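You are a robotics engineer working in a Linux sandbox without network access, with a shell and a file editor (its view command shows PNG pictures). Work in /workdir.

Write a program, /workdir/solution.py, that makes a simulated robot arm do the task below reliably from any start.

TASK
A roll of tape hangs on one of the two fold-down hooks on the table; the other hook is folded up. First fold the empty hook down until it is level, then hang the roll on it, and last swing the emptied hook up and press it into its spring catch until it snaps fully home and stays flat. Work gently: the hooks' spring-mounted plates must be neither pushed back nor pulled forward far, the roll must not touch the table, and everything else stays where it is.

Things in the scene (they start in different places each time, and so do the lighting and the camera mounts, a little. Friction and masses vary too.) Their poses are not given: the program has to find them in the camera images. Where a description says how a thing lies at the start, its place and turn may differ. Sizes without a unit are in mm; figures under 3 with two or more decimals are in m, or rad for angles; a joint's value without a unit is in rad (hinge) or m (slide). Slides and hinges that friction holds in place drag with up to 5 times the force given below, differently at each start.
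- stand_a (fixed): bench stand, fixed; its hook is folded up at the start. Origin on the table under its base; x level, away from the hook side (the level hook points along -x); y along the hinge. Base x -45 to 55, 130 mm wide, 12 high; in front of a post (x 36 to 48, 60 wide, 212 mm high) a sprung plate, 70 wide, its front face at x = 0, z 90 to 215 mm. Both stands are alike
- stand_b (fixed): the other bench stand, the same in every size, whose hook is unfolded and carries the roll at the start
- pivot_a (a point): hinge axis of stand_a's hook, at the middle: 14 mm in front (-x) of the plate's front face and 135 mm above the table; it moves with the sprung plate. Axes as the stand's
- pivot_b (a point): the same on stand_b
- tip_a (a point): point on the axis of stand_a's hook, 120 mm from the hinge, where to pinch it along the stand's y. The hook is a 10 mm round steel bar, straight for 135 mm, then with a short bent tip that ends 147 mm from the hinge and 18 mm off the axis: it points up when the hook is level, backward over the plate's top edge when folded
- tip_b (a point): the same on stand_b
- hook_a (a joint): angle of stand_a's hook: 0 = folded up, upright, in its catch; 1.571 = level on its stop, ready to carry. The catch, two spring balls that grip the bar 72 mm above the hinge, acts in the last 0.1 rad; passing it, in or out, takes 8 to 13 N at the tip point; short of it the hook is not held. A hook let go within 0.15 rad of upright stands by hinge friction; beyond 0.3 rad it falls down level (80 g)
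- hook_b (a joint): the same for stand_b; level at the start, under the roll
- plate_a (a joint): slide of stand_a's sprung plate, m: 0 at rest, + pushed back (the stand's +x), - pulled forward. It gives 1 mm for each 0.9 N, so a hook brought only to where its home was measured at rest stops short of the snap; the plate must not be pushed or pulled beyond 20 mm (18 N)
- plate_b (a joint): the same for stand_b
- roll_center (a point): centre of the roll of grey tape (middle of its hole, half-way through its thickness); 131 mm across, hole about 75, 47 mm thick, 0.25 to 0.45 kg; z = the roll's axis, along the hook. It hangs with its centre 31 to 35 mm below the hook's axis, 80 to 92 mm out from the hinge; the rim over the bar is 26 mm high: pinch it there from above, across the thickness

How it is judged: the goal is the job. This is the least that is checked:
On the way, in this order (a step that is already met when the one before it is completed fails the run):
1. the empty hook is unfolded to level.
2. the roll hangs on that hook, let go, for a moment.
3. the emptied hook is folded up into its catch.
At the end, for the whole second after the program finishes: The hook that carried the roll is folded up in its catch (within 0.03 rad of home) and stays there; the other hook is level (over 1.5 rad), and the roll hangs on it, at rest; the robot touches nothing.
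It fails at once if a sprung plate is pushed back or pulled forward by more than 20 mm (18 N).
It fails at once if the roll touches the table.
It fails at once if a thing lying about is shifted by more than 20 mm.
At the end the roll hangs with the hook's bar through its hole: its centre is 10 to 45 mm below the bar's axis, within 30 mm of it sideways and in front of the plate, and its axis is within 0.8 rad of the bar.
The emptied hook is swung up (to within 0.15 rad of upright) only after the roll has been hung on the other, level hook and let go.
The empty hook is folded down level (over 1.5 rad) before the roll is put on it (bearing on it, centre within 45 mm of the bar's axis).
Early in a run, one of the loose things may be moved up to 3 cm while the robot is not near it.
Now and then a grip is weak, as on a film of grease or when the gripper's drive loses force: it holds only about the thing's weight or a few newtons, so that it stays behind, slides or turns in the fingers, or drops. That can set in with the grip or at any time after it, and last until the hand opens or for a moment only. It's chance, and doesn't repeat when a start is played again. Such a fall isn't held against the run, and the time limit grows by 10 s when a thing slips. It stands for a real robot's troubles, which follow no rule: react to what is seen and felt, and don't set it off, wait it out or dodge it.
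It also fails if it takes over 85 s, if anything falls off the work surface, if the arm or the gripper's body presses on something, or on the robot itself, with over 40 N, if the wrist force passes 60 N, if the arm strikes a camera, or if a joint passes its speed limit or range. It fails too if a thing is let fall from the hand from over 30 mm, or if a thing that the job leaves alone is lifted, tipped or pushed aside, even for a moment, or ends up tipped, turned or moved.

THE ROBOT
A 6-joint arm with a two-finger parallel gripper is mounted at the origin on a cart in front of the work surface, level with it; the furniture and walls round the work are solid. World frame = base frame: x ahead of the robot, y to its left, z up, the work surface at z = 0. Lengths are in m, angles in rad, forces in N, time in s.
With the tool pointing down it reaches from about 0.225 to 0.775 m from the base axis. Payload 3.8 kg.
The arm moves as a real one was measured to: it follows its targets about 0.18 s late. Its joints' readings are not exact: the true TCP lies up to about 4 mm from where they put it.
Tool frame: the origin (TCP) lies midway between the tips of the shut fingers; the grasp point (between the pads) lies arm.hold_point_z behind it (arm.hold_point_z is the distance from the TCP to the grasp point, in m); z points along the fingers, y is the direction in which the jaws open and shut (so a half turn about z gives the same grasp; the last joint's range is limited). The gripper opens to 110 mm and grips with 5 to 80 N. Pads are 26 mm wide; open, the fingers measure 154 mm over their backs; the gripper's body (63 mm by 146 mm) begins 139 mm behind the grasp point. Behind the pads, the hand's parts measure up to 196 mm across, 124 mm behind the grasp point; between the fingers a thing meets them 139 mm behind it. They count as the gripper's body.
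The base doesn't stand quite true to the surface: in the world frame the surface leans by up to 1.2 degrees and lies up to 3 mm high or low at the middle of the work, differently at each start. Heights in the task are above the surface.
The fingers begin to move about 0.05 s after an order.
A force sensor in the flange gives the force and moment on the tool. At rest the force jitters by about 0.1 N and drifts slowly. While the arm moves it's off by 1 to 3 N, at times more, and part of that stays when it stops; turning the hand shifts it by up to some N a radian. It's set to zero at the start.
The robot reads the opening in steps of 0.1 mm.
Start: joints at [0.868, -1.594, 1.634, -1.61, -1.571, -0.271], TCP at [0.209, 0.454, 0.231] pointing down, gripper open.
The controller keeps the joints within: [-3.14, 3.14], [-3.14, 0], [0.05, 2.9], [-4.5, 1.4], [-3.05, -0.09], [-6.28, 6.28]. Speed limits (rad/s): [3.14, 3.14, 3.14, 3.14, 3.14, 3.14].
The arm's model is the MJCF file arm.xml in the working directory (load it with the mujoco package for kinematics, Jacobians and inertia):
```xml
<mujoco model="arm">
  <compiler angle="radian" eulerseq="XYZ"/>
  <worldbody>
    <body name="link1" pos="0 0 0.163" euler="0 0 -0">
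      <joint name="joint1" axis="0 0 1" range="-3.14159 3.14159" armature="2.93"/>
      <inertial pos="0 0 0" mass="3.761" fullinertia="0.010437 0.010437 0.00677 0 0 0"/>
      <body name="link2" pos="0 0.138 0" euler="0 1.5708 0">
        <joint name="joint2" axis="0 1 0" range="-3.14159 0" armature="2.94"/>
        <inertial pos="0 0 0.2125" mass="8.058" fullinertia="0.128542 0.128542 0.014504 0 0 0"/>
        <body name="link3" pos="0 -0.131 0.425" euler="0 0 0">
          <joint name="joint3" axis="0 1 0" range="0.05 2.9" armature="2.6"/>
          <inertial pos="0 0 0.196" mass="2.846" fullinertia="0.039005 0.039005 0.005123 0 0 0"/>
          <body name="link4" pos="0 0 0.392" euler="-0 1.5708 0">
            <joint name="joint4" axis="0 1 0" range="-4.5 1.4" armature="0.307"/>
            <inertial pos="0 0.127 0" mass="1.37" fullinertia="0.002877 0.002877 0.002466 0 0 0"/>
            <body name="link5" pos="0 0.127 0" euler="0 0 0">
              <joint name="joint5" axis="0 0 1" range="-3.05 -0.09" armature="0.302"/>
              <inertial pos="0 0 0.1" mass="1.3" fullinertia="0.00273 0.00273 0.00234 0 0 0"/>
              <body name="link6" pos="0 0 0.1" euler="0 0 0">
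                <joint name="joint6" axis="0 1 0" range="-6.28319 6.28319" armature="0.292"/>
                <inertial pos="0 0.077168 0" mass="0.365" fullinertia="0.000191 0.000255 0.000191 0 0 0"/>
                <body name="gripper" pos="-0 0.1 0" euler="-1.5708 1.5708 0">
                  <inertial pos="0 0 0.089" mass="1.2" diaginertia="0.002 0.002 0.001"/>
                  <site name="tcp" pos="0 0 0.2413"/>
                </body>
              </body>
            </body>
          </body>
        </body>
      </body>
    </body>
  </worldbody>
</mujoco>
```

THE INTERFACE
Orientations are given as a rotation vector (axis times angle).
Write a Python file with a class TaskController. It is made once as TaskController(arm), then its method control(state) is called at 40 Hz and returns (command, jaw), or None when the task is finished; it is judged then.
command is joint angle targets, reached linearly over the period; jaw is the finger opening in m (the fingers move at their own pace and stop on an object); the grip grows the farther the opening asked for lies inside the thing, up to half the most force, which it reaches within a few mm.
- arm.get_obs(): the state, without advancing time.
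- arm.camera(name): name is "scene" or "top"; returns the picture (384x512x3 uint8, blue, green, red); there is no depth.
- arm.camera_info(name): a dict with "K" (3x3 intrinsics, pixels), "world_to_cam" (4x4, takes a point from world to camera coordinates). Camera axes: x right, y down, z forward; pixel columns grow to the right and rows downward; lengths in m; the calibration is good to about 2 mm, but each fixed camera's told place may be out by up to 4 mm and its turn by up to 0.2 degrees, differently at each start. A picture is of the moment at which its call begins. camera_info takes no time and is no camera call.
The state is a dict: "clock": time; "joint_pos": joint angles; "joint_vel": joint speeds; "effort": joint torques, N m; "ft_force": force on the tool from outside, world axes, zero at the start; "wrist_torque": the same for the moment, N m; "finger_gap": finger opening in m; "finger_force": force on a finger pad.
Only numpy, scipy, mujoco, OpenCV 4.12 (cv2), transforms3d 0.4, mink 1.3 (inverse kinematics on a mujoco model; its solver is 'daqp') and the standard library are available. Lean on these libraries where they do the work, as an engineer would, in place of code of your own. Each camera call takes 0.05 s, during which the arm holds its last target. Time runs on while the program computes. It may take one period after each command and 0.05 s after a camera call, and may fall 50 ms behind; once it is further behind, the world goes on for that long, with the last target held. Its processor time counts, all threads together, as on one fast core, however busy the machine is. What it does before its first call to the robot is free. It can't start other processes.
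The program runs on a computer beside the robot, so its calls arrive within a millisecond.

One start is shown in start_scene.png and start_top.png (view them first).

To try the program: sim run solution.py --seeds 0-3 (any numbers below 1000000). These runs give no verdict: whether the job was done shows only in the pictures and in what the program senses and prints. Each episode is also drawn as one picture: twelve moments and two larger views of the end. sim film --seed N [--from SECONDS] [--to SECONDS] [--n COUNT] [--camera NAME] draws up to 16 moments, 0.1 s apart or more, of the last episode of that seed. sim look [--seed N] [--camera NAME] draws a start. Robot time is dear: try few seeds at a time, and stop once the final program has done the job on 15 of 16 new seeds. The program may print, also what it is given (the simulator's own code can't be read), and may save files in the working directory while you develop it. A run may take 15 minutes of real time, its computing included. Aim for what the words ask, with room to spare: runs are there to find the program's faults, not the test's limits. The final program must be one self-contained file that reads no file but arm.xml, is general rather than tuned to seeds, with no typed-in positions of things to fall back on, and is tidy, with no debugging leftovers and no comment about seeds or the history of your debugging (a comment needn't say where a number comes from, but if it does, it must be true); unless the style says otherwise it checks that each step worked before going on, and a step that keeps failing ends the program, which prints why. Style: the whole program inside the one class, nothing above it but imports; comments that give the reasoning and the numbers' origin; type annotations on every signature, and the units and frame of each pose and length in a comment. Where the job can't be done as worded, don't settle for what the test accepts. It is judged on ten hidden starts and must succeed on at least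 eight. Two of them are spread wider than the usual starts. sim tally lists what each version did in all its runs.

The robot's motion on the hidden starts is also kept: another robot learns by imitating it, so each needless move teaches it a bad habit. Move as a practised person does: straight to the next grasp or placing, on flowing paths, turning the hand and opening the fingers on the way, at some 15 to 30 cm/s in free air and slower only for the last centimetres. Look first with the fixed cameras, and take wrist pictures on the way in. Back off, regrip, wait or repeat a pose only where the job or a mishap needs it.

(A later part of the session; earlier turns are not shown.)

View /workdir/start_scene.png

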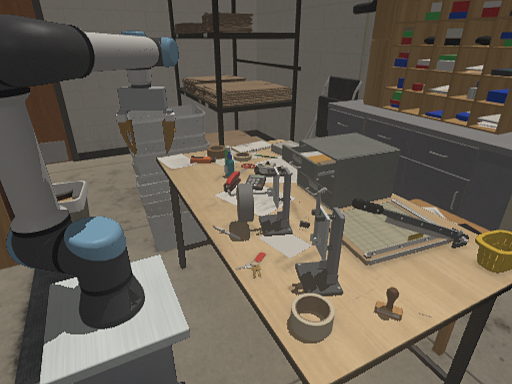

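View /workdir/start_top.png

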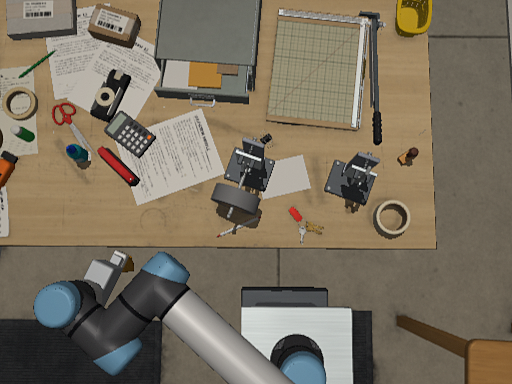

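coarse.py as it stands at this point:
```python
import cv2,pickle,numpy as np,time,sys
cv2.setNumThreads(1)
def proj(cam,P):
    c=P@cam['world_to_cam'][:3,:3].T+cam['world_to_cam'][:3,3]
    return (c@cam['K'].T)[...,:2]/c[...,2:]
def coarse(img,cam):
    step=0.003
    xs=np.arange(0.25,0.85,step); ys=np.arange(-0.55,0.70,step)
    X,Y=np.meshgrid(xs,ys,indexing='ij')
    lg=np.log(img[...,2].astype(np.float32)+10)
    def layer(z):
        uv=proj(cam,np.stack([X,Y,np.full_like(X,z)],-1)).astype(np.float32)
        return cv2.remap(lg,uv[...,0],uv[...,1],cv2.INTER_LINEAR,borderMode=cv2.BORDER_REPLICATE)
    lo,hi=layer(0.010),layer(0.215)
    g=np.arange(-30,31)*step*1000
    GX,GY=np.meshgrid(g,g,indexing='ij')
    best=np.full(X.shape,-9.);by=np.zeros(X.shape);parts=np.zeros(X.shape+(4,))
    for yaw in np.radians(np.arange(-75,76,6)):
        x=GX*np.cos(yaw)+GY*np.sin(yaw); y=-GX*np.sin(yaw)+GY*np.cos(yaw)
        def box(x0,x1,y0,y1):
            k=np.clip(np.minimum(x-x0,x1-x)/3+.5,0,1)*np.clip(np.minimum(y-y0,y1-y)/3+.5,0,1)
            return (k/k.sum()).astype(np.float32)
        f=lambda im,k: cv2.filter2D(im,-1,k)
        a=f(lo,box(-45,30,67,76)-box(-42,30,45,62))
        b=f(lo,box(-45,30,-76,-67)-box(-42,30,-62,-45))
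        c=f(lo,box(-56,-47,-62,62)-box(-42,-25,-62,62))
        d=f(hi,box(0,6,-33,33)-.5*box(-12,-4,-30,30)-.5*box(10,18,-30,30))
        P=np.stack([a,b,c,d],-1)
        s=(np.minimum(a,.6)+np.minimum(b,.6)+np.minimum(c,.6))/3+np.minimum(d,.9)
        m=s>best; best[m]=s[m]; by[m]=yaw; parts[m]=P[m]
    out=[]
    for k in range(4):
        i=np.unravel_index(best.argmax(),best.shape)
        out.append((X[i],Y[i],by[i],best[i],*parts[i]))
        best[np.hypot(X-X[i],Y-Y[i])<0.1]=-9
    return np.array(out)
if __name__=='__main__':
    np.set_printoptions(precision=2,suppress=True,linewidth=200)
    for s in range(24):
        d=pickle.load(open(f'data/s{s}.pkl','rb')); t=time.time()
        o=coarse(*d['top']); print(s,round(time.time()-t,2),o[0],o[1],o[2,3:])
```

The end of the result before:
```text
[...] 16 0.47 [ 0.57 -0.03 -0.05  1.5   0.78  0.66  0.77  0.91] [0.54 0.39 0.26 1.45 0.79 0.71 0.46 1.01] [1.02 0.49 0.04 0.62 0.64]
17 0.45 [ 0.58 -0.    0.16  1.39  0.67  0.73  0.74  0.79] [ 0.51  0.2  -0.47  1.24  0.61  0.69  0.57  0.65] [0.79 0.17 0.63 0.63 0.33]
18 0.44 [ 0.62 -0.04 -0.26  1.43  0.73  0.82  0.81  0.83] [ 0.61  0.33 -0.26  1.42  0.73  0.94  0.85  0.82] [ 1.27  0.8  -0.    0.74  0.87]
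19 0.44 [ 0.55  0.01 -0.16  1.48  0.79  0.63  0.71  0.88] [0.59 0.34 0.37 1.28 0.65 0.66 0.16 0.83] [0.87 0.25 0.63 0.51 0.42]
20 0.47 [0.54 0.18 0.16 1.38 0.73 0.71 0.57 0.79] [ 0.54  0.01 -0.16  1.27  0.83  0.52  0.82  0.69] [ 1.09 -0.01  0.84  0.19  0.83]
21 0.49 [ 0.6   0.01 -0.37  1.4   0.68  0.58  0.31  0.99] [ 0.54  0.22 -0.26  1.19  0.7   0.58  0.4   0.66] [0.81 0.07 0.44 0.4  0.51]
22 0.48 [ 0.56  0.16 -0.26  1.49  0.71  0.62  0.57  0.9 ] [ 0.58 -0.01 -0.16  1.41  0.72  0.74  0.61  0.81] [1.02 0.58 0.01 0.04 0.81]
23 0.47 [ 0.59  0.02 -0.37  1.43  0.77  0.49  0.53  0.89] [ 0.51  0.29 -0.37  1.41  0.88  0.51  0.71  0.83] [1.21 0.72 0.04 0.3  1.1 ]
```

```bash
cd /workdir; cat > learn.py <<'E'
from coarse import *
# mean appearance of the stand at several heights, from the clear detections
acc={z:[] for z in (0.012,0.135,0.207,0.215)}
g=np.arange(-180,100,1.)/1000; h=np.arange(-100,100,1.)/1000
GX,GY=np.meshgrid(g,h,indexing='ij')
from scipy.optimize import minimize
from scipy.ndimage import map_coordinates
for s in [3,4,6,7,8,9,12,13,15,16,17,19,21,22,23,10]:
    d=pickle.load(open(f'data/s{s}.pkl','rb')); img,cam=d['top']
    lg=np.log(img[...,2].astype(np.float32)+10)
    for o in coarse(img,cam)[:2]:
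        def W(p,x,y,z): return np.stack([p[0]+x*np.cos(p[2])-y*np.sin(p[2]),p[1]+x*np.sin(p[2])+y*np.cos(p[2]),z+0*x],-1)
        def S(p,x,y,z):
            uv=proj(cam,W(p,x,y,z)); return map_coordinates(lg,[uv[...,1],uv[...,0]],order=1)
        t=np.linspace(0,1,20); o1=np.ones(20)
        def c(p):
            p=p*[.003,.003,.05]+o[:3]
            xs=-.04+.06*t; ys=-.06+.12*t
            return -(S(p,xs,.068*o1,.006)-S(p,xs,.062*o1,.006)+S(p,xs,-.068*o1,.006)-S(p,xs,-.062*o1,.006)+S(p,-.048*o1,ys,.003)-S(p,-.042*o1,ys,.003)+2*S(p,.003*o1,ys/2,.215)).sum()
        p=minimize(c,np.zeros(3),method='Nelder-Mead',options=dict(initial_simplex=np.vstack([np.zeros(3),np.eye(3)]))).x*[.003,.003,.05]+o[:3]
        for z in acc: acc[z].append(S(p,GX,GY,z))
ims=[]
for z in acc:
    m=np.exp(np.median(acc[z],0)); m=cv2.resize(np.clip(m*1.4,0,255).astype(np.uint8),None,fx=3,fy=3); m=cv2.cvtColor(m,cv2.COLOR_GRAY2BGR)
    for k in range(-180,100,20): cv2.putText(m,str(k),(0,(k+180)*3+4),0,.4,(0,0,255)); cv2.line(m,(35,(k+180)*3+1),(60,(k+180)*3+1),(0,0,255))
    for k in range(-80,100,20): cv2.putText(m,str(k),((k+100)*3-8,30),0,.4,(0,0,255)); cv2.line(m,((k+100)*3+1,35),((k+100)*3+1,60),(0,0,255))
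    ims.append(m)
cv2.imwrite('/tmp/a.png',np.hstack([ims[0],ims[3]]))
E
python learn.py
```

View /tmp/a.png

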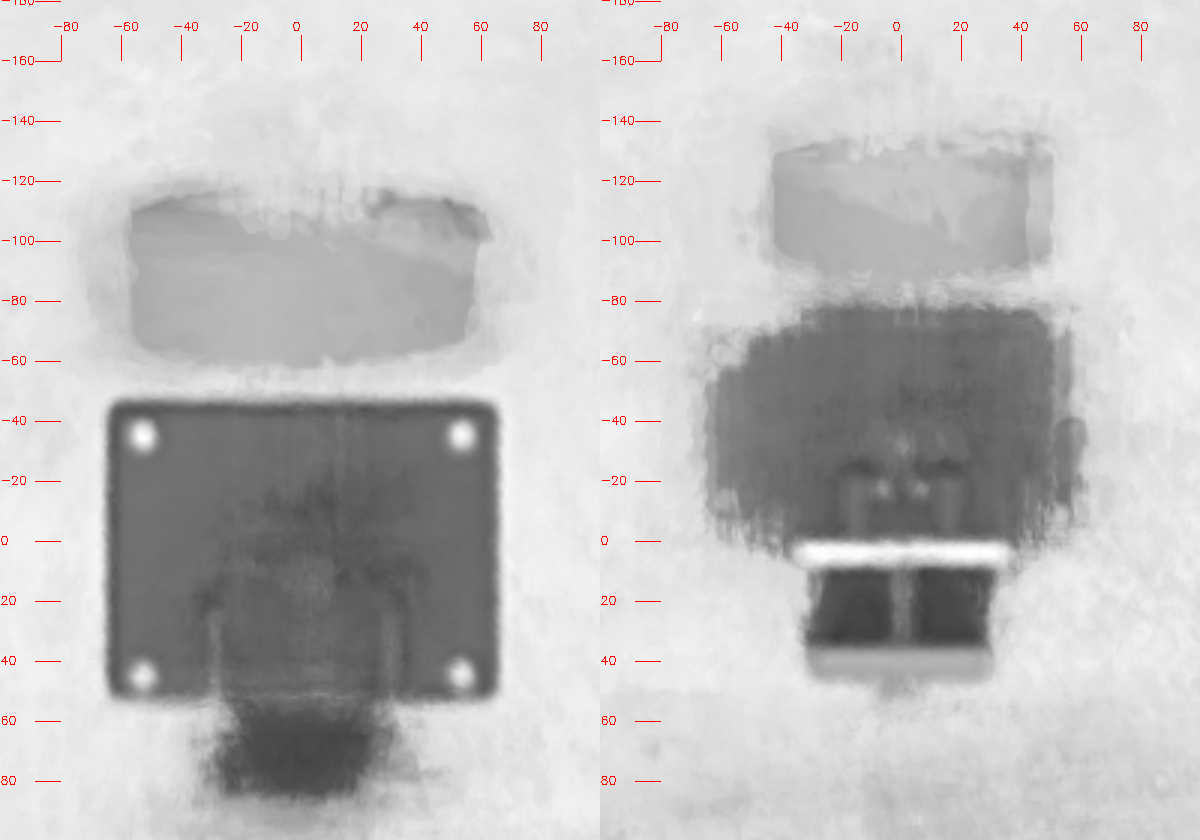

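```bash
cd /workdir; cat > perc.py <<'E'
import itertools
from typing import Any, Generator, Optional

import cv2
import mujoco
import numpy as np
from scipy.optimize import least_squares
from scipy.spatial.transform import Rotation


class P:
    BASE = (-0.045, 0.055, 0.065, 0.0, 0.012)
    POST = (0.036, 0.048, 0.030, 0.012, 0.212)
    PLATE = (0.0, 0.008, 0.035, 0.090, 0.215)
    PIVOT = np.array([-0.014, 0.0, 0.135])
    BAR_RADIUS = 0.005
    BAR_LENGTH = 0.135
    ROLL_RADIUS = 0.0655
    ROLL_HALF = 0.0235
    ROLL_SAG = 0.033
    def __init__(self):
        cv2.setNumThreads(1)
        self.scene = self._build_scene()
        self.scene_data = mujoco.MjData(self.scene)

    def _build_scene(self):
        boxes = "".join(
            f'<geom type="box" pos="{(x0 + x1) / 2} 0 {(z0 + z1) / 2}" size="{(x1 - x0) / 2} {y} {(z1 - z0) / 2}"/>'
            for x0, x1, y, z0, z1 in (self.BASE, self.POST, self.PLATE))
        hook = (f'<geom type="cylinder" fromto="0 0 0.015 0 0 {self.BAR_LENGTH}" size="{self.BAR_RADIUS}"/>'
                f'<geom type="capsule" fromto="0 0 {self.BAR_LENGTH} 0.018 0 0.147" size="{self.BAR_RADIUS}"/>')
        roll = f'<geom type="cylinder" size="{self.ROLL_RADIUS} {self.ROLL_HALF}" zaxis="1 0 0"/>'
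        bodies = "".join(f'<body mocap="true">{g}</body>' for g in (boxes, boxes, hook, hook, roll))
        return mujoco.MjModel.from_xml_string(f"<mujoco><worldbody>{bodies}</worldbody></mujoco>")

    @staticmethod
    def _pose(pos=(0,0,0), turn=(0,0,0)):
        T = np.eye(4)
        T[:3, :3] = cv2.Rodrigues(np.asarray(turn, float))[0]
        T[:3, 3] = pos
        return T

    @staticmethod
    def _apply(T, pts):
        return np.asarray(pts) @ T[:3, :3].T + T[:3, 3]

    def _project(self, view, pts):
        h = self._apply(view["world_to_cam"], pts) @ view["K"].T
        return h[..., :2] / h[..., 2:]

    @staticmethod
    def _sample(img, uv):
        uv = uv.astype(np.float32)
        return cv2.remap(img, uv[..., 0], uv[..., 1], cv2.INTER_LINEAR, borderMode=cv2.BORDER_REPLICATE)

    def _find_stands(self, top):
        red = top["log"][..., 2].copy()
        mirror = lambda pairs: np.array([[(x, s * y, z) for x, y, z in p] for p in pairs for s in (1, -1)]) / 1000
        cues = [
            mirror([((4, y, 215), (20, y - 5, 212)) for y in (14, 22, 29)]),
            mirror([((4, y, 215), (-6, y - 5, 215)) for y in (14, 22, 29)]),
            mirror([((41, y, 212), (28, y - 3, 212)) for y in (12, 22)]),
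            mirror([((x, 73, 10), (x, 58, 12)) for x in (-22, -8, 6, 20, 33)]),
            mirror([((-53, y, 6), (-38, y, 12)) for y in (10, 25, 40)]),
            mirror([((x, 53, 13), (x + dx, 53 + dy, 12)) for x, dx, dy in ((-35, 12, 0), (-35, 0, -12), (45, -12, 0))]),
        ]
        ridge = cv2.morphologyEx(red, cv2.MORPH_TOPHAT, np.ones((5, 5), np.uint8))
        v, u = np.nonzero(ridge > 0.25)
        cam = np.linalg.inv(top["world_to_cam"])
        rays = np.stack([u, v, np.ones_like(u)], 1) @ np.linalg.inv(top["K"]).T @ cam[:3, :3].T
        spots = cam[:2, 3] + rays[:, :2] * ((self.PLATE[4] - cam[2, 3]) / rays[:, 2:])
        reach = np.hypot(*spots.T)
        spots = spots[(spots[:, 0] > 0.25) & (reach < 0.92)] @ [1, 1j]
        turns = np.exp(1j * np.radians(np.arange(-88, 89, 4)))
        origin = (spots[:, None, None] - turns[:, None] * np.array([0.004 + 0.02j, 0.004 - 0.02j]))
        turn = np.broadcast_to(turns[:, None], origin.shape).ravel(); origin = origin.ravel()
        score = np.zeros(len(origin))
        for pairs, keep in zip(cues, (20000, 8000, 4000, 2000, 2000, 2000)):
            pts = pairs.reshape(-1, 3)
            xy = origin * np.ones((len(pts),1)) + turn * (pts[:, :2] @ [1, 1j])[:, None]
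            uv = self._project(top, np.stack([xy.real, xy.imag, np.broadcast_to(pts[:, 2:], xy.shape)], -1))
            px = np.clip(np.rint(uv).astype(int), 0, np.array(red.shape[::-1]) - 1)
            val = red[px[..., 1], px[..., 0]]
            score += np.tanh((val[0::2] - val[1::2]) / 0.4).mean(0)
            best = np.argsort(-score)[:keep]
            origin, turn, score = origin[best], turn[best], score[best]
        found = []
        for _ in range(3):
            near = abs(origin - origin[0]) < 0.11
            found.append((origin[0].real, origin[0].imag, np.angle(turn[0]), score[0]))
            origin, turn, score = origin[~near], turn[~near], score[~near]
        return np.array(found)

    def _frames(self, p, angles=(0.0, np.pi / 2)):
        table = self._pose((0.52, 0.1, p[6]), (p[7], p[8], 0)) @ self._pose((-0.52, -0.1, 0))
        stands = [table @ self._pose((p[i], p[i + 1], 0), (0, 0, p[i + 2])) for i in (0, 3)]
        hooks = [s @ self._pose(self.PIVOT, (0, -a, 0)) for s, a in zip(stands, angles)]
        roll = stands[1] @ self._pose(self.PIVOT + (-p[9], p[10], -self.ROLL_SAG), (0, 0, p[11]))
        return np.array(stands + hooks + [roll])

    def _place(self, frames):
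        self.scene_data.mocap_pos[:] = frames[:, :3, 3]
        self.scene_data.mocap_quat[:] = Rotation.from_matrix(frames[:, :3, :3]).as_quat(scalar_first=True)
        mujoco.mj_kinematics(self.scene, self.scene_data)

    def _outline(self, view):
        """rows: point, tangent, inward dir (world), geom, sign"""
        eye = np.linalg.inv(view["world_to_cam"])[:3, 3]
        m, d = self.scene, self.scene_data
        rows = []
        for g in range(m.ngeom):
            R, c, size = d.geom_xmat[g].reshape(3, 3), d.geom_xpos[g], m.geom_size[g]
            e = (eye - c) @ R
            parts = []
            if m.geom_type[g] == mujoco.mjtGeom.mjGEOM_BOX:
                I = np.eye(3)
                for (i, j), si, sj in itertools.product(((0, 1), (0, 2), (1, 2)), (1, -1), (1, -1)):
                    k = 3 - i - j
                    seen_i, seen_j = si * e[i] > size[i], sj * e[j] > size[j]
                    lit = g % 3 == 2 and j == 2 and sj == 1
                    if size[k] < 0.01 or not (lit or seen_i != seen_j):
                        continue
                    t = np.linspace(-1, 1, int(size[k] / 0.003))[:, None] * (size[k] - 0.005)
                    inward = -si * I[i] if seen_j else -sj * I[j]
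                    parts.append((si * size[i] * I[i] + sj * size[j] * I[j] + t * I[k], I[k], inward, 1 if lit else -1 if g % 3 == 0 else 0))
            elif m.geom_type[g] == mujoco.mjtGeom.mjGEOM_CYLINDER:
                r, h = size[:2]
                z = np.array([0, 0, 1.0])
                for a in np.arctan2(e[1], e[0]) + np.array([1, -1]) * np.arccos(min(1.0, r / np.hypot(*e[:2]))):
                    n = np.array([np.cos(a), np.sin(a), 0])
                    parts.append((r * n + np.linspace(-1, 1, int(h / 0.003))[:, None] * (h - 0.004) * z, z, -n, 0))
                if r > 0.01:
                    a = np.linspace(0, 2 * np.pi, 60, endpoint=False)
                    n = np.stack([np.cos(a), np.sin(a), 0 * a], 1)
                    for s in (1, -1):
                        face = s * e[2] > h
                        k = n[(n @ e > r) != face]
                        parts.append((r * k + s * h * z, np.cross(z, k), -k if face else -s * z, 0))
            for pts, tangent, inward, sign in parts:
                one = np.ones((len(pts), 1))
                rows.append(np.hstack([pts @ R.T + c, one * tangent @ R.T, one * inward @ R.T, one * g, one * sign]))
        rows = np.vstack(rows)
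        rays = rows[:, :3] + 0.001 * rows[:, 6:9] - eye
        rays /= np.linalg.norm(rays, axis=1, keepdims=True)
        hit, dist = np.zeros(len(rays), np.int32), np.zeros(len(rays))
        mujoco.mj_multiRay(m, d, eye, rays.ravel(), None, True, -1, hit, dist, None, len(rays), 10.0)
        rows = rows[hit == rows[:, 9]]
        uv = self._project(view, rows[:, :3])
        along = self._project(view, rows[:, :3] + 0.001 * rows[:, 3:6]) - uv
        normal = along[:, ::-1] * (1, -1) / np.linalg.norm(along, axis=1, keepdims=True)
        normal *= np.sign(np.sum((self._project(view, rows[:, :3] + 0.001 * rows[:, 6:9]) - uv) * normal, 1, keepdims=True))
        return rows[:, :3], uv, normal, rows[:, 9].astype(int), rows[:, 10]

    def _edges(self, view, uv, normal, sign, window):
        steps = np.arange(-window - 0.75, window + 0.76, 0.25)
        profile = self._sample(view["root"], uv[:, None] + steps[:, None] * normal[:, None])
        rise = profile[:, 6:] - profile[:, :-6]
        strength = np.where(sign[:, None] == 0, np.linalg.norm(rise, axis=2) / 3 ** 0.5, rise.mean(2) * sign[:, None])
        steps = steps[3:-3]
        k = np.argmax(strength * (1 - 0.4 * (steps / window) ** 2), 1)
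        i = np.arange(len(k))
        for _ in range(2):
            k = np.clip(k, 1, len(steps) - 2)
            k = k + np.argmax(np.stack([strength[i, k + j] for j in (-1, 0, 1)]), 0) - 1
        good = (k > 0) & (k < len(steps) - 1)
        return steps[k], np.clip(strength[i, k] / 0.08 - 0.2, 0, 1) * good

    def _fit(self, views, stands, windows=(4, 2.5, 1.5, 1.5)):
        prior = np.concatenate([stands.ravel(), [0, 0, 0, 0.086, 0, 0], np.zeros(12)])
        sigma = np.array([0.05, 0.05, 0.5] * 2 + [0.002, 0.009, 0.009, 0.008, 0.003, 0.06] + ([0.002] * 3 + [0.0018] * 3) * 2)
        p = prior.copy()
        def corrected(p, i):
            c = p[12 + 6 * i:18 + 6 * i]
            return {**views[i], "world_to_cam": self._pose(c[:3], c[3:]) @ views[i]["world_to_cam"]}
        for window in windows:
            frames = self._frames(p)
            self._place(frames)
            seen = []
            for i in range(2):
                view = corrected(p, i)
                pts, uv, normal, geom, sign = self._outline(view)
                shift, weight = self._edges(view, uv, normal, sign, window)
                body = self.scene.geom_bodyid[geom] - 1
                local = np.einsum("nij,nj->ni", np.linalg.inv(frames)[body], np.c_[pts, np.ones(len(pts))])
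                seen.append((body, local, uv + shift[:, None] * normal, normal, weight, shift, geom))
            def misfit(x):
                q = prior + x * sigma
                f = self._frames(q)
                out = [x]
                for i, (body, local, target, normal, weight, *_) in enumerate(seen):
                    uv = self._project(corrected(q, i), np.einsum("nij,nj->ni", f[body, :3], local))
                    r = np.sum((uv - target) * normal, 1) / (0.3 * window)
                    out.append(weight * 0.2*window * np.sign(r) * np.sqrt(np.log1p(r * r))*1.5)
                return np.concatenate(out)
            p = prior + sigma * least_squares(misfit, (p - prior) / sigma, max_nfev=3).x
        return p, seen, [corrected(p,i) for i in range(2)]

    def view(self, img, info):
        f = img.astype(np.float32)
        return {**info, "img": img, "log": np.log(f + 10), "root": np.sqrt(f / f.mean())}

    def locate(self, views):
        c = self._find_stands(views[0])
        res = [self._fit(views, c[list(o), :3], (4, 2.5)) for o in ((0, 1), (1, 0))]
        sc = []
        for p, seen, _ in res:
            body, local, target, normal, weight, shift, geom = seen[0]
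            sc.append(np.mean((weight * (abs(shift) < 1))[body == 4]))
        o = ((0, 1), (1, 0))[int(np.argmax(sc))]
        return c, sc, self._fit(views, c[list(o), :3])

if __name__ == "__main__":
    import pickle, time, sys
    np.set_printoptions(precision=2, suppress=True, linewidth=220)
    S = P(); T = []; Sc = []
    for s in range(24):
        d = pickle.load(open(f'data/s{s}.pkl', 'rb')); t = time.process_time()
        views = [S.view(*d[n]) for n in ('top', 'scene')]
        c, sc, (p, seen, cv) = S.locate(views)
        print(s, round(time.process_time() - t, 2), c[:, 3], np.array(sc), p[:6], 'z/tilt/roll', p[6:12] * 1000, 'inl', np.array([np.mean(x[4] * (abs(x[5]) < .8)) for x in seen]))
        S._place(S._frames(p))
        for v, L, (x0, y0, w, h) in zip(cv, (T, Sc), ((120, 100, 280, 140), (200, 120, 170, 190))):
            pts, uv, *_ = S._outline(v); f = 3
            im = cv2.resize(v['img'][y0:y0 + h, x0:x0 + w], None, fx=f, fy=f, interpolation=cv2.INTER_CUBIC)
            for q in (uv - (x0, y0) + .5) * f - .5:
                x,y=np.rint(q).astype(int)
                if 0<=y<im.shape[0] and 0<=x<im.shape[1]: im[y,x]=(0,255,0)
            L.append(im)
    cv2.imwrite('/tmp/a.png', np.vstack([np.hstack(T[i * 2:i * 2 + 2]) for i in range(3)]))
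    cv2.imwrite('/tmp/b.png', np.vstack([np.hstack(Sc[i * 3:i * 3 + 3]) for i in range(2)]))
E
OMP_NUM_THREADS=1 OPENBLAS_NUM_THREADS=1 python perc.py
```

```text
0 0.56 [5.8  5.2  3.35] [0.1 0.9] [ 0.59  0.33 -0.27  0.57  0.14  0.76] z/tilt/roll [-0.36  7.66  2.56 83.07  0.99 -1.51] inl [0.84 0.79]
1 0.39 [5.28 4.4  3.4 ] [0.06 0.32] [ 0.53 -0.06  0.69  0.52  0.29  0.11] z/tilt/roll [-2.    1.38 16.8  90.34  0.68  4.6 ] inl [0.85 0.81]
2 0.43 [5.84 5.51 3.44] [0.75 0.05] [ 0.48  0.2  -0.05  0.59  0.01 -0.55] z/tilt/roll [-1.22 10.94 -2.5  85.96  0.55 11.24] inl [0.88 0.78]
3 0.39 [5.76 5.53 3.34] [0.94 0.03] [ 0.54 -0.03 -0.15  0.54  0.17 -0.26] z/tilt/roll [ -2.1    0.2  -18.25  90.44  -0.7   10.88] inl [0.86 0.8 ]
4 0.39 [5.57 5.4  3.4 ] [0.9  0.43] [ 0.62  0.33  0.08  0.59 -0.06 -0.24] z/tilt/roll [-1.15 -3.38  7.14 86.52  0.01  2.35] inl [0.87 0.84]
5 0.4 [5.58 4.48 3.31] [0.91 0.24] [ 0.55 -0.13 -0.43  0.55  0.4  -0.52] z/tilt/roll [-2.08 12.5   0.77 82.77 -0.94 12.97] inl [0.79 0.76]
6 0.33 [5.52 5.52 3.42] [0.18 0.94] [ 0.49  0.36  0.37  0.59 -0.07  0.1 ] z/tilt/roll [-0.7   2.68  8.32 90.17  0.42 -0.89] inl [0.84 0.83]
7 0.4 [5.8  5.78 3.39] [0.9  0.14] [ 0.47 -0.12 -0.42  0.53  0.25  0.24] z/tilt/roll [ -1.1   17.57 -10.04  87.37   0.11   2.84] inl [0.9  0.83]
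8 0.36 [5.65 5.49 3.37] [0.88 0.09] [ 0.49  0.31  0.2   0.54 -0.16 -0.41] z/tilt/roll [-1.31 -0.76  3.98 87.77  0.75 -0.14] inl [0.86 0.77]
9 0.35 [5.83 5.73 3.48] [0.9  0.44] [0.6  0.07 0.06 0.55 0.36 0.82] z/tilt/roll [-1.39 -4.11  7.37 87.6   1.16 -3.77] inl [0.91 0.76]
10 0.32 [5.48 4.48 3.3 ] [0.12 0.83] [ 0.57  0.35 -0.45  0.58 -0.07  0.16] z/tilt/roll [ -0.87   9.87   9.87  83.14   0.74 -10.39] inl [0.84 0.81]
11 0.48 [5.6  5.29 3.19] [0.15 0.81] [ 0.58  0.29 -0.48  0.57  0.11 -0.29] z/tilt/roll [-1.84 -9.68 -2.83 85.69  0.49 -3.52] inl [0.87 0.76]
12 0.37 [5.77 5.49 3.24] [0.12 0.99] [ 0.51 -0.16 -0.2   0.52  0.27 -0.2 ] z/tilt/roll [ -1.83 -10.93 -11.84  84.58  -0.06   5.9 ] inl [0.86 0.83]
13 0.32 [5.71 5.07 3.46] [0.91 0.28] [ 0.58  0.01 -0.52  0.55  0.35 -0.11] z/tilt/roll [-1.14  3.    6.79 83.04 -0.24  5.15] inl [0.81 0.78]
14 0.38 [5.57 5.14 3.31] [0.11 0.88] [ 0.55 -0.    0.47  0.53  0.38  0.46] z/tilt/roll [ -1.59  -5.78 -10.08  86.02  -0.01   4.82] inl [0.83 0.77]
15 0.33 [5.29 5.13 3.39] [0.94 0.19] [ 0.62  0.26 -0.18  0.6   0.03 -0.06] z/tilt/roll [-2.29 11.75 -3.7  83.64 -0.19 -3.02] inl [0.85 0.89]
16 0.4 [5.63 5.48 3.47] [0.92 0.18] [ 0.57 -0.03 -0.08  0.54  0.4   0.28] z/tilt/roll [ -0.81  -7.43  -1.07  85.     0.18 -10.75] inl [0.86 0.8 ]
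17 0.34 [5.72 5.6  3.2 ] [0.06 0.51] [ 0.51  0.2  -0.52  0.58 -0.    0.16] z/tilt/roll [-0.98 11.85 -3.12 90.96  0.42  7.48] inl [0.84 0.85]
18 0.38 [5.78 5.26 3.31] [0.7  0.27] [ 0.62 -0.04 -0.3   0.62  0.34 -0.24] z/tilt/roll [ -1.72   3.4  -17.68  90.19  -1.26   7.6 ] inl [0.85 0.76]
19 0.34 [5.86 5.07 3.55] [0.92 0.23] [ 0.55  0.01 -0.21  0.59  0.35  0.37] z/tilt/roll [ -2.59   9.98 -12.86  84.42   0.37  -3.63] inl [0.91 0.81]
20 0.34 [5.64 5.63 3.16] [0.05 0.95] [ 0.54  0.01 -0.15  0.54  0.18  0.18] z/tilt/roll [  0.16  -9.73 -14.87  87.34   0.76  -3.97] inl [0.85 0.79]
21 0.34 [5.48 5.43 3.35] [0.88 0.03] [ 0.54  0.23 -0.25  0.6   0.01 -0.35] z/tilt/roll [ 0.58 -7.35 12.84 86.49 -0.15  9.82] inl [0.82 0.79]
22 0.47 [5.7  5.66 3.25] [0.25 0.86] [ 0.58 -0.01 -0.13  0.56  0.17 -0.23] z/tilt/roll [-2.02 -3.    4.85 86.47  0.51  1.51] inl [0.88 0.78]
23 0.38 [5.51 5.27 3.17] [0.13 0.85] [ 0.51  0.3  -0.36  0.59  0.02 -0.43] z/tilt/roll [ -0.42 -11.79  -7.83  87.8    0.34   7.66] inl [0.87 0.83]
```

View /tmp/a.png

View /tmp/b.png

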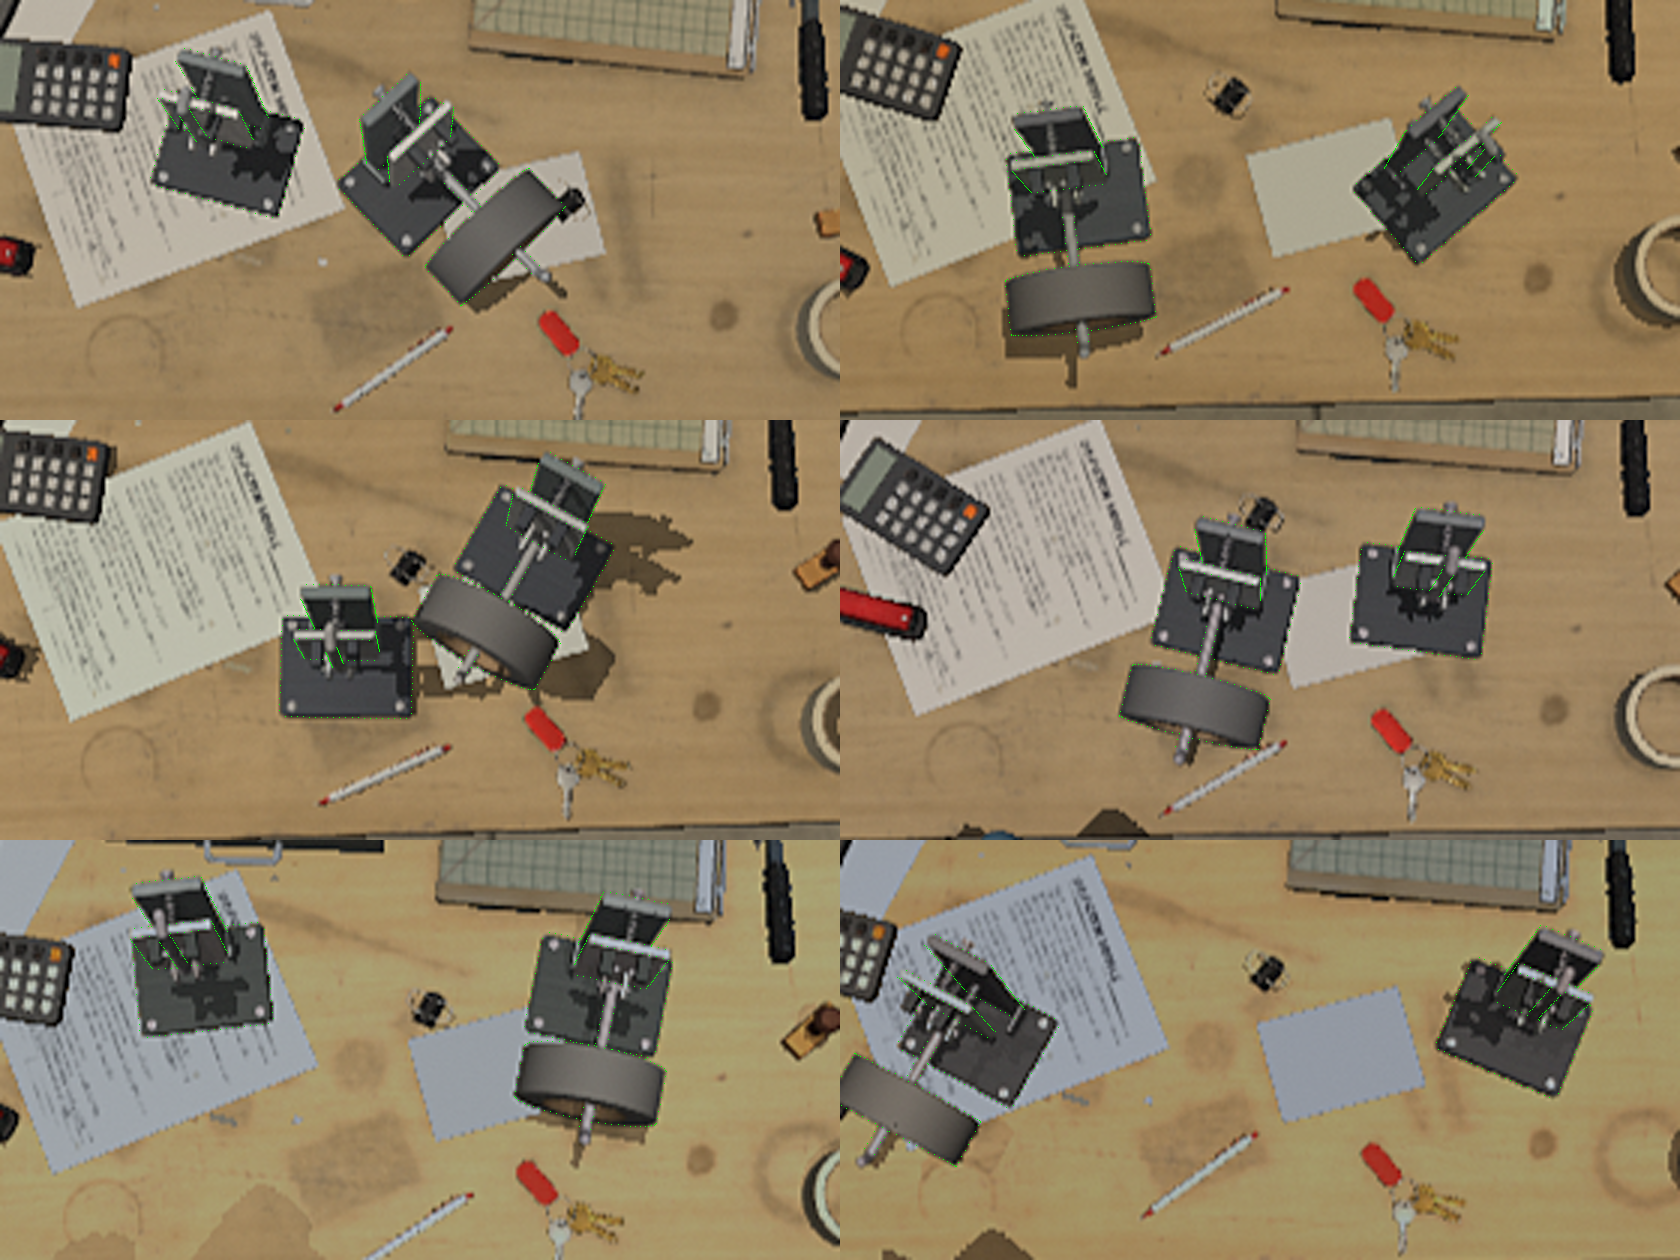

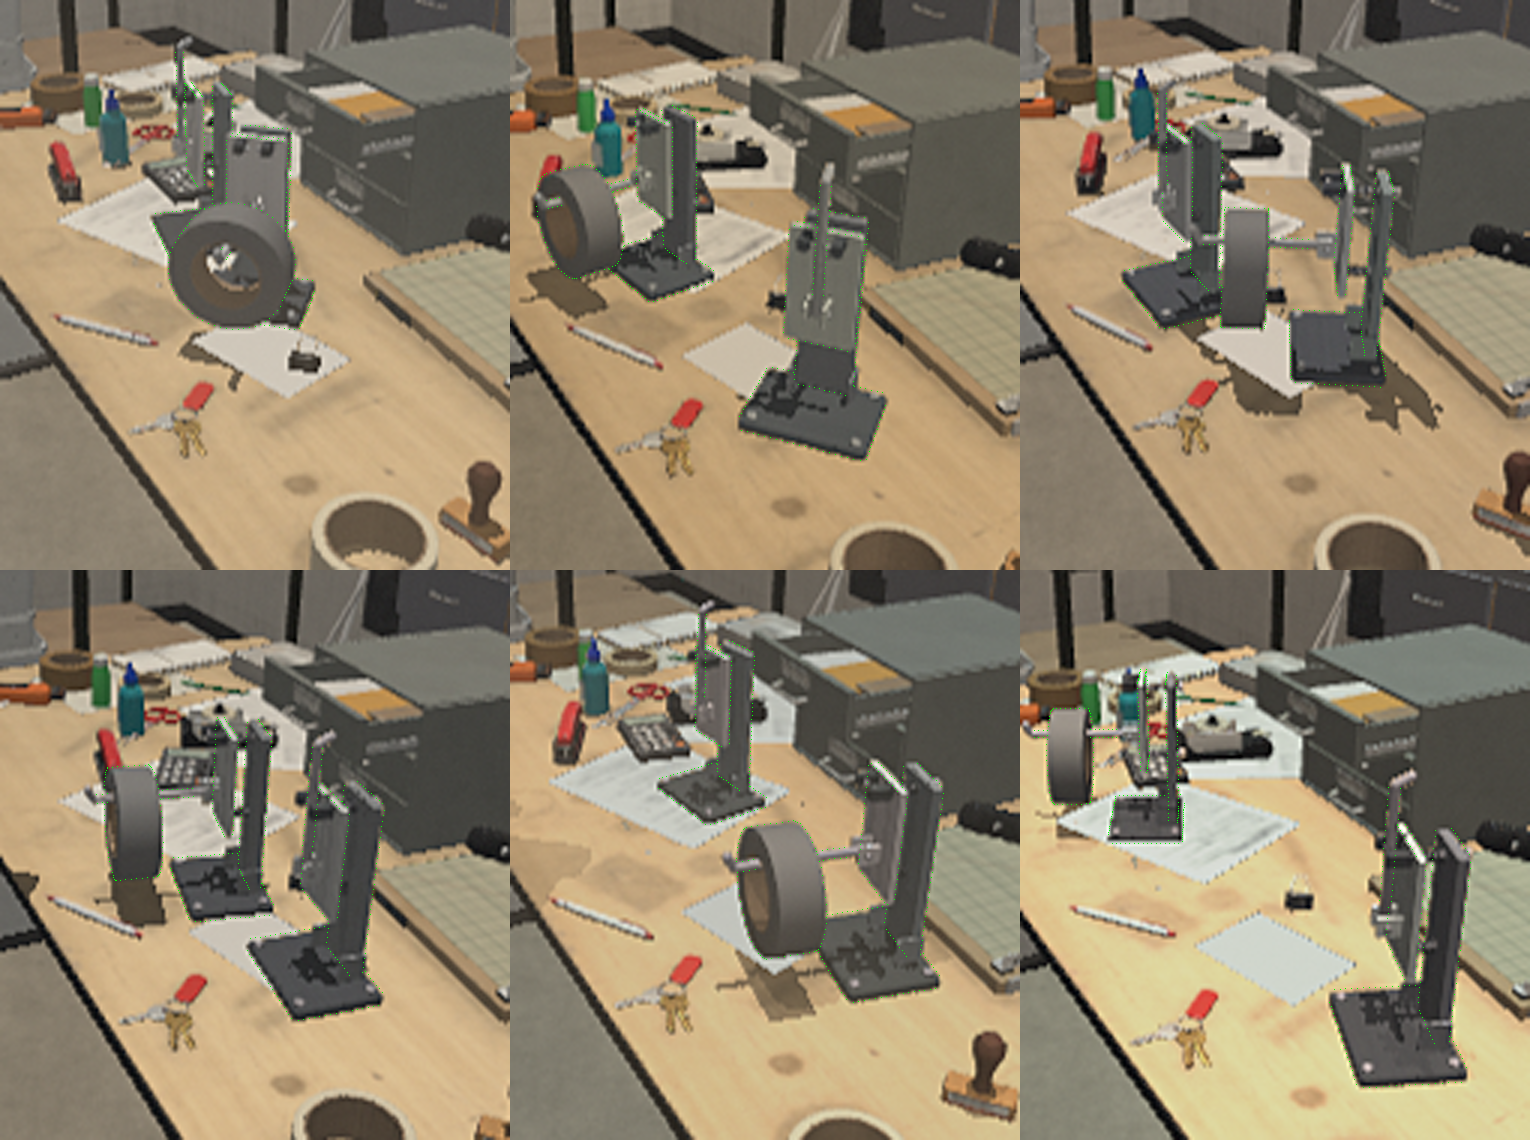

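```bash
cd /workdir; mkdir -p logs; python - <<'E'
src=open('perc.py').read().split('if __name__')[0]
src+='''
import mink, pickle, hashlib
class TaskController(P):
    DT=0.025
    def __init__(self, arm):
        P.__init__(self)
        self.arm=arm
        self.model=mujoco.MjModel.from_xml_path("arm.xml")
        self.data=mujoco.MjData(self.model)
        self.ik=mink.Configuration(self.model)
        self.task=mink.FrameTask("tcp","site",1.0,0.3)
        self.limits=[mink.ConfigurationLimit(self.model)]
        self.script=self._job(); self.log=[]; self.tag=''; self.pics={}
    def control(self,state):
        self.state=state
        out=next(self.script,None)
        if out is None: pickle.dump((self.log,self.p,self.pics),open('logs/exp.pkl','wb'))
        return out
    def _fk(self,q):
        self.data.qpos[:]=q; mujoco.mj_kinematics(self.model,self.data)
        R=self.data.site_xmat[0].reshape(3,3)
        return self._apply(np.linalg.inv(self.table),self.data.site_xpos[0]-R[:,2]*self.arm.hold_point_z),R.copy()
    def _send(self,c):
        self.cmd=np.array(c,float)
        T=self.table@self._pose(c[:3],(0,0,c[3]))@self._pose(turn=(0,c[4],0))@self.flip@self._pose((0,0,self.arm.hold_point_z))
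        self.task.set_target(mink.SE3.from_matrix(T))
        for _ in range(2):
            self.ik.integrate_inplace(mink.solve_ik(self.ik,[self.task],1.0,"daqp",1e-8,limits=self.limits),1.0)
        s=self.state
        self.log.append(dict(tag=self.tag,t=s['clock'],cmd=self.cmd.copy(),pos=self._fk(s['joint_pos'])[0],f=s['ft_force'],m=s['wrist_torque'],gap=s['finger_gap'],ff=s['finger_force']))
        yield self.ik.q.copy(),float(c[5])
    def line(self,c,T,stop=None):
        a=self.cmd.copy(); n=int(T/self.DT)
        for i in range(1,n+1):
            u=i/n; yield from self._send(a+(c-a)*(u**3*(10-15*u+6*u*u)))
            if stop and stop(): return
    def wait(self,T):
        for _ in range(int(T/self.DT)): yield from self._send(self.cmd)
    def at(self,k,x,y,z,turn,pitch,jaw):
        X,Y,a=self.p[3*k:3*k+3]
        return np.array([X+x*np.cos(a)-y*np.sin(a),Y+x*np.sin(a)+y*np.cos(a),z,a+turn,pitch,jaw])
    def force(self,k):
        return self._pose(turn=(0,0,-self.p[3*k+2]))[:3,:3]@(self.state['ft_force']-self.f0)
    def snap(self,n): self.pics[n]=[self.arm.camera(c) for c in ('top','scene')]
    def pinch(self,k,width,jaw,axis):
        self.f0=self.state['ft_force'].copy()
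        a=self.cmd[3]; d=np.array([-np.sin(a),np.cos(a),0]); c=self.cmd.copy()
        while c[5]>width-0.001:
            c[5]-=0.015*self.DT; yield from self._send(c)
            f=(self.state['ft_force']-self.f0)@d
            if abs(f)>1.5: break
        g=self.state['finger_gap']; off=np.sign(f)*(g-width)/2
        print('touch',g,f,'offset',off)
        c[:3]+=d*off
        c[5]=g
        yield from self.line(c,0.3); yield from self.wait(0.3)
        c[5]=jaw
        yield from self.line(c,1.5); yield from self.wait(0.3)
        return off
    def _job(self):
        views=[self.view(self.arm.camera(n),self.arm.camera_info(n)) for n in ('top','scene')]
        c,sc,(p,_,_)=self.locate(views); self.p=p
        self.table=self._pose((0.52, 0.1, p[6]), (p[7], p[8], 0)) @ self._pose((-0.52, -0.1, 0))
        self.ik.update(self.state['joint_pos'])
        pos,R=self._fk(self.state['joint_pos'])
        self.flip=self._pose(turn=(np.pi,0,0))
        if R[0,0]<0: self.flip=self._pose(turn=(0,np.pi,0))
        X=R@self.flip[:3,:3].T
        self.cmd=np.array([*pos,np.arctan2(X[1,0],X[0,0]),0,0.11]); print(self.cmd,p[:12])
        self.tag='go'
        yield from self.line(self.at(0,-0.08,0,0.27,0,0,0.03),2.5)
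        yield from self.line(self.at(0,-0.014,0,0.255,0,0,0.03),1.0)
        yield from self.wait(0.5)
        self.tag='pinch'
        y=yield from self.pinch(0,0.010,0.008,1)
        self.snap('pinchA')
        self.tag='pull'; self.f0=self.state['ft_force'].copy()
        for th in np.r_[np.linspace(0,0.3,120),np.linspace(0.3,1.45,100),np.linspace(1.45,1.65,80)]:
            yield from self._send(self.at(0,-0.014-0.12*np.sin(th),y,0.135+0.12*np.cos(th),0,0,0.008))
            f=self.force(0)
            if abs(f[0])>15.5 or (th>1.45 and f[2]>8): break
        yield from self.wait(0.5)
        self.snap('levelA')
        self.tag='push'
        for th in np.r_[np.linspace(th,0.25,100),np.linspace(0.25,-0.1,140)]:
            yield from self._send(self.at(0,-0.014-0.12*np.sin(th),y,0.135+0.12*np.cos(th),0,0,0.008))
            if abs(self.force(0)[0])>15.5: break
        yield from self.wait(0.5)
        yield from self.line(self.at(0,-0.014,y,0.255,0,0,0.008),0.6)
        yield from self.wait(0.3)
        yield from self.line(self.at(0,-0.014,y,0.255,0,0,0.04),0.3)
        yield from self.wait(0.3)
'''
open('exp.py','w').write(src)
E
sim run exp.py --seeds 7; python -c "import matplotlib" ; ls pics
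```

```text
seed 7: ran (25.83 s, 0.61 s of it while the program computed)
  peaks (forces smoothed over 0.04 s; joint_speed as a share of its limit): {'wrist_N': 12.66, 'joint_speed': 0.41}
  printed:
    [0.21175125 0.45849411 0.24794231 1.13900033 0.         0.11      ] [ 4.70235234e-01 -1.20955587e-01 -4.24865305e-01  5.30068590e-01
      2.52103394e-01  2.39062979e-01 -1.09624597e-03  1.75743203e-02
     -1.00438107e-02  8.73743979e-02  1.08757179e-04  2.83670752e-03]
    touch 0.010275 1.1407896939301518 offset 0.0001374999999999996
seed 7 drawn, picture: /workdir/pics/film_27_7.png
1 run
film_27_7.png
look_1.png
look_2.png
Traceback (most recent call last):
  File "<string>", line 1, in <module>
    import matplotlib
ModuleNotFoundError: No module named 'matplotlib'
```

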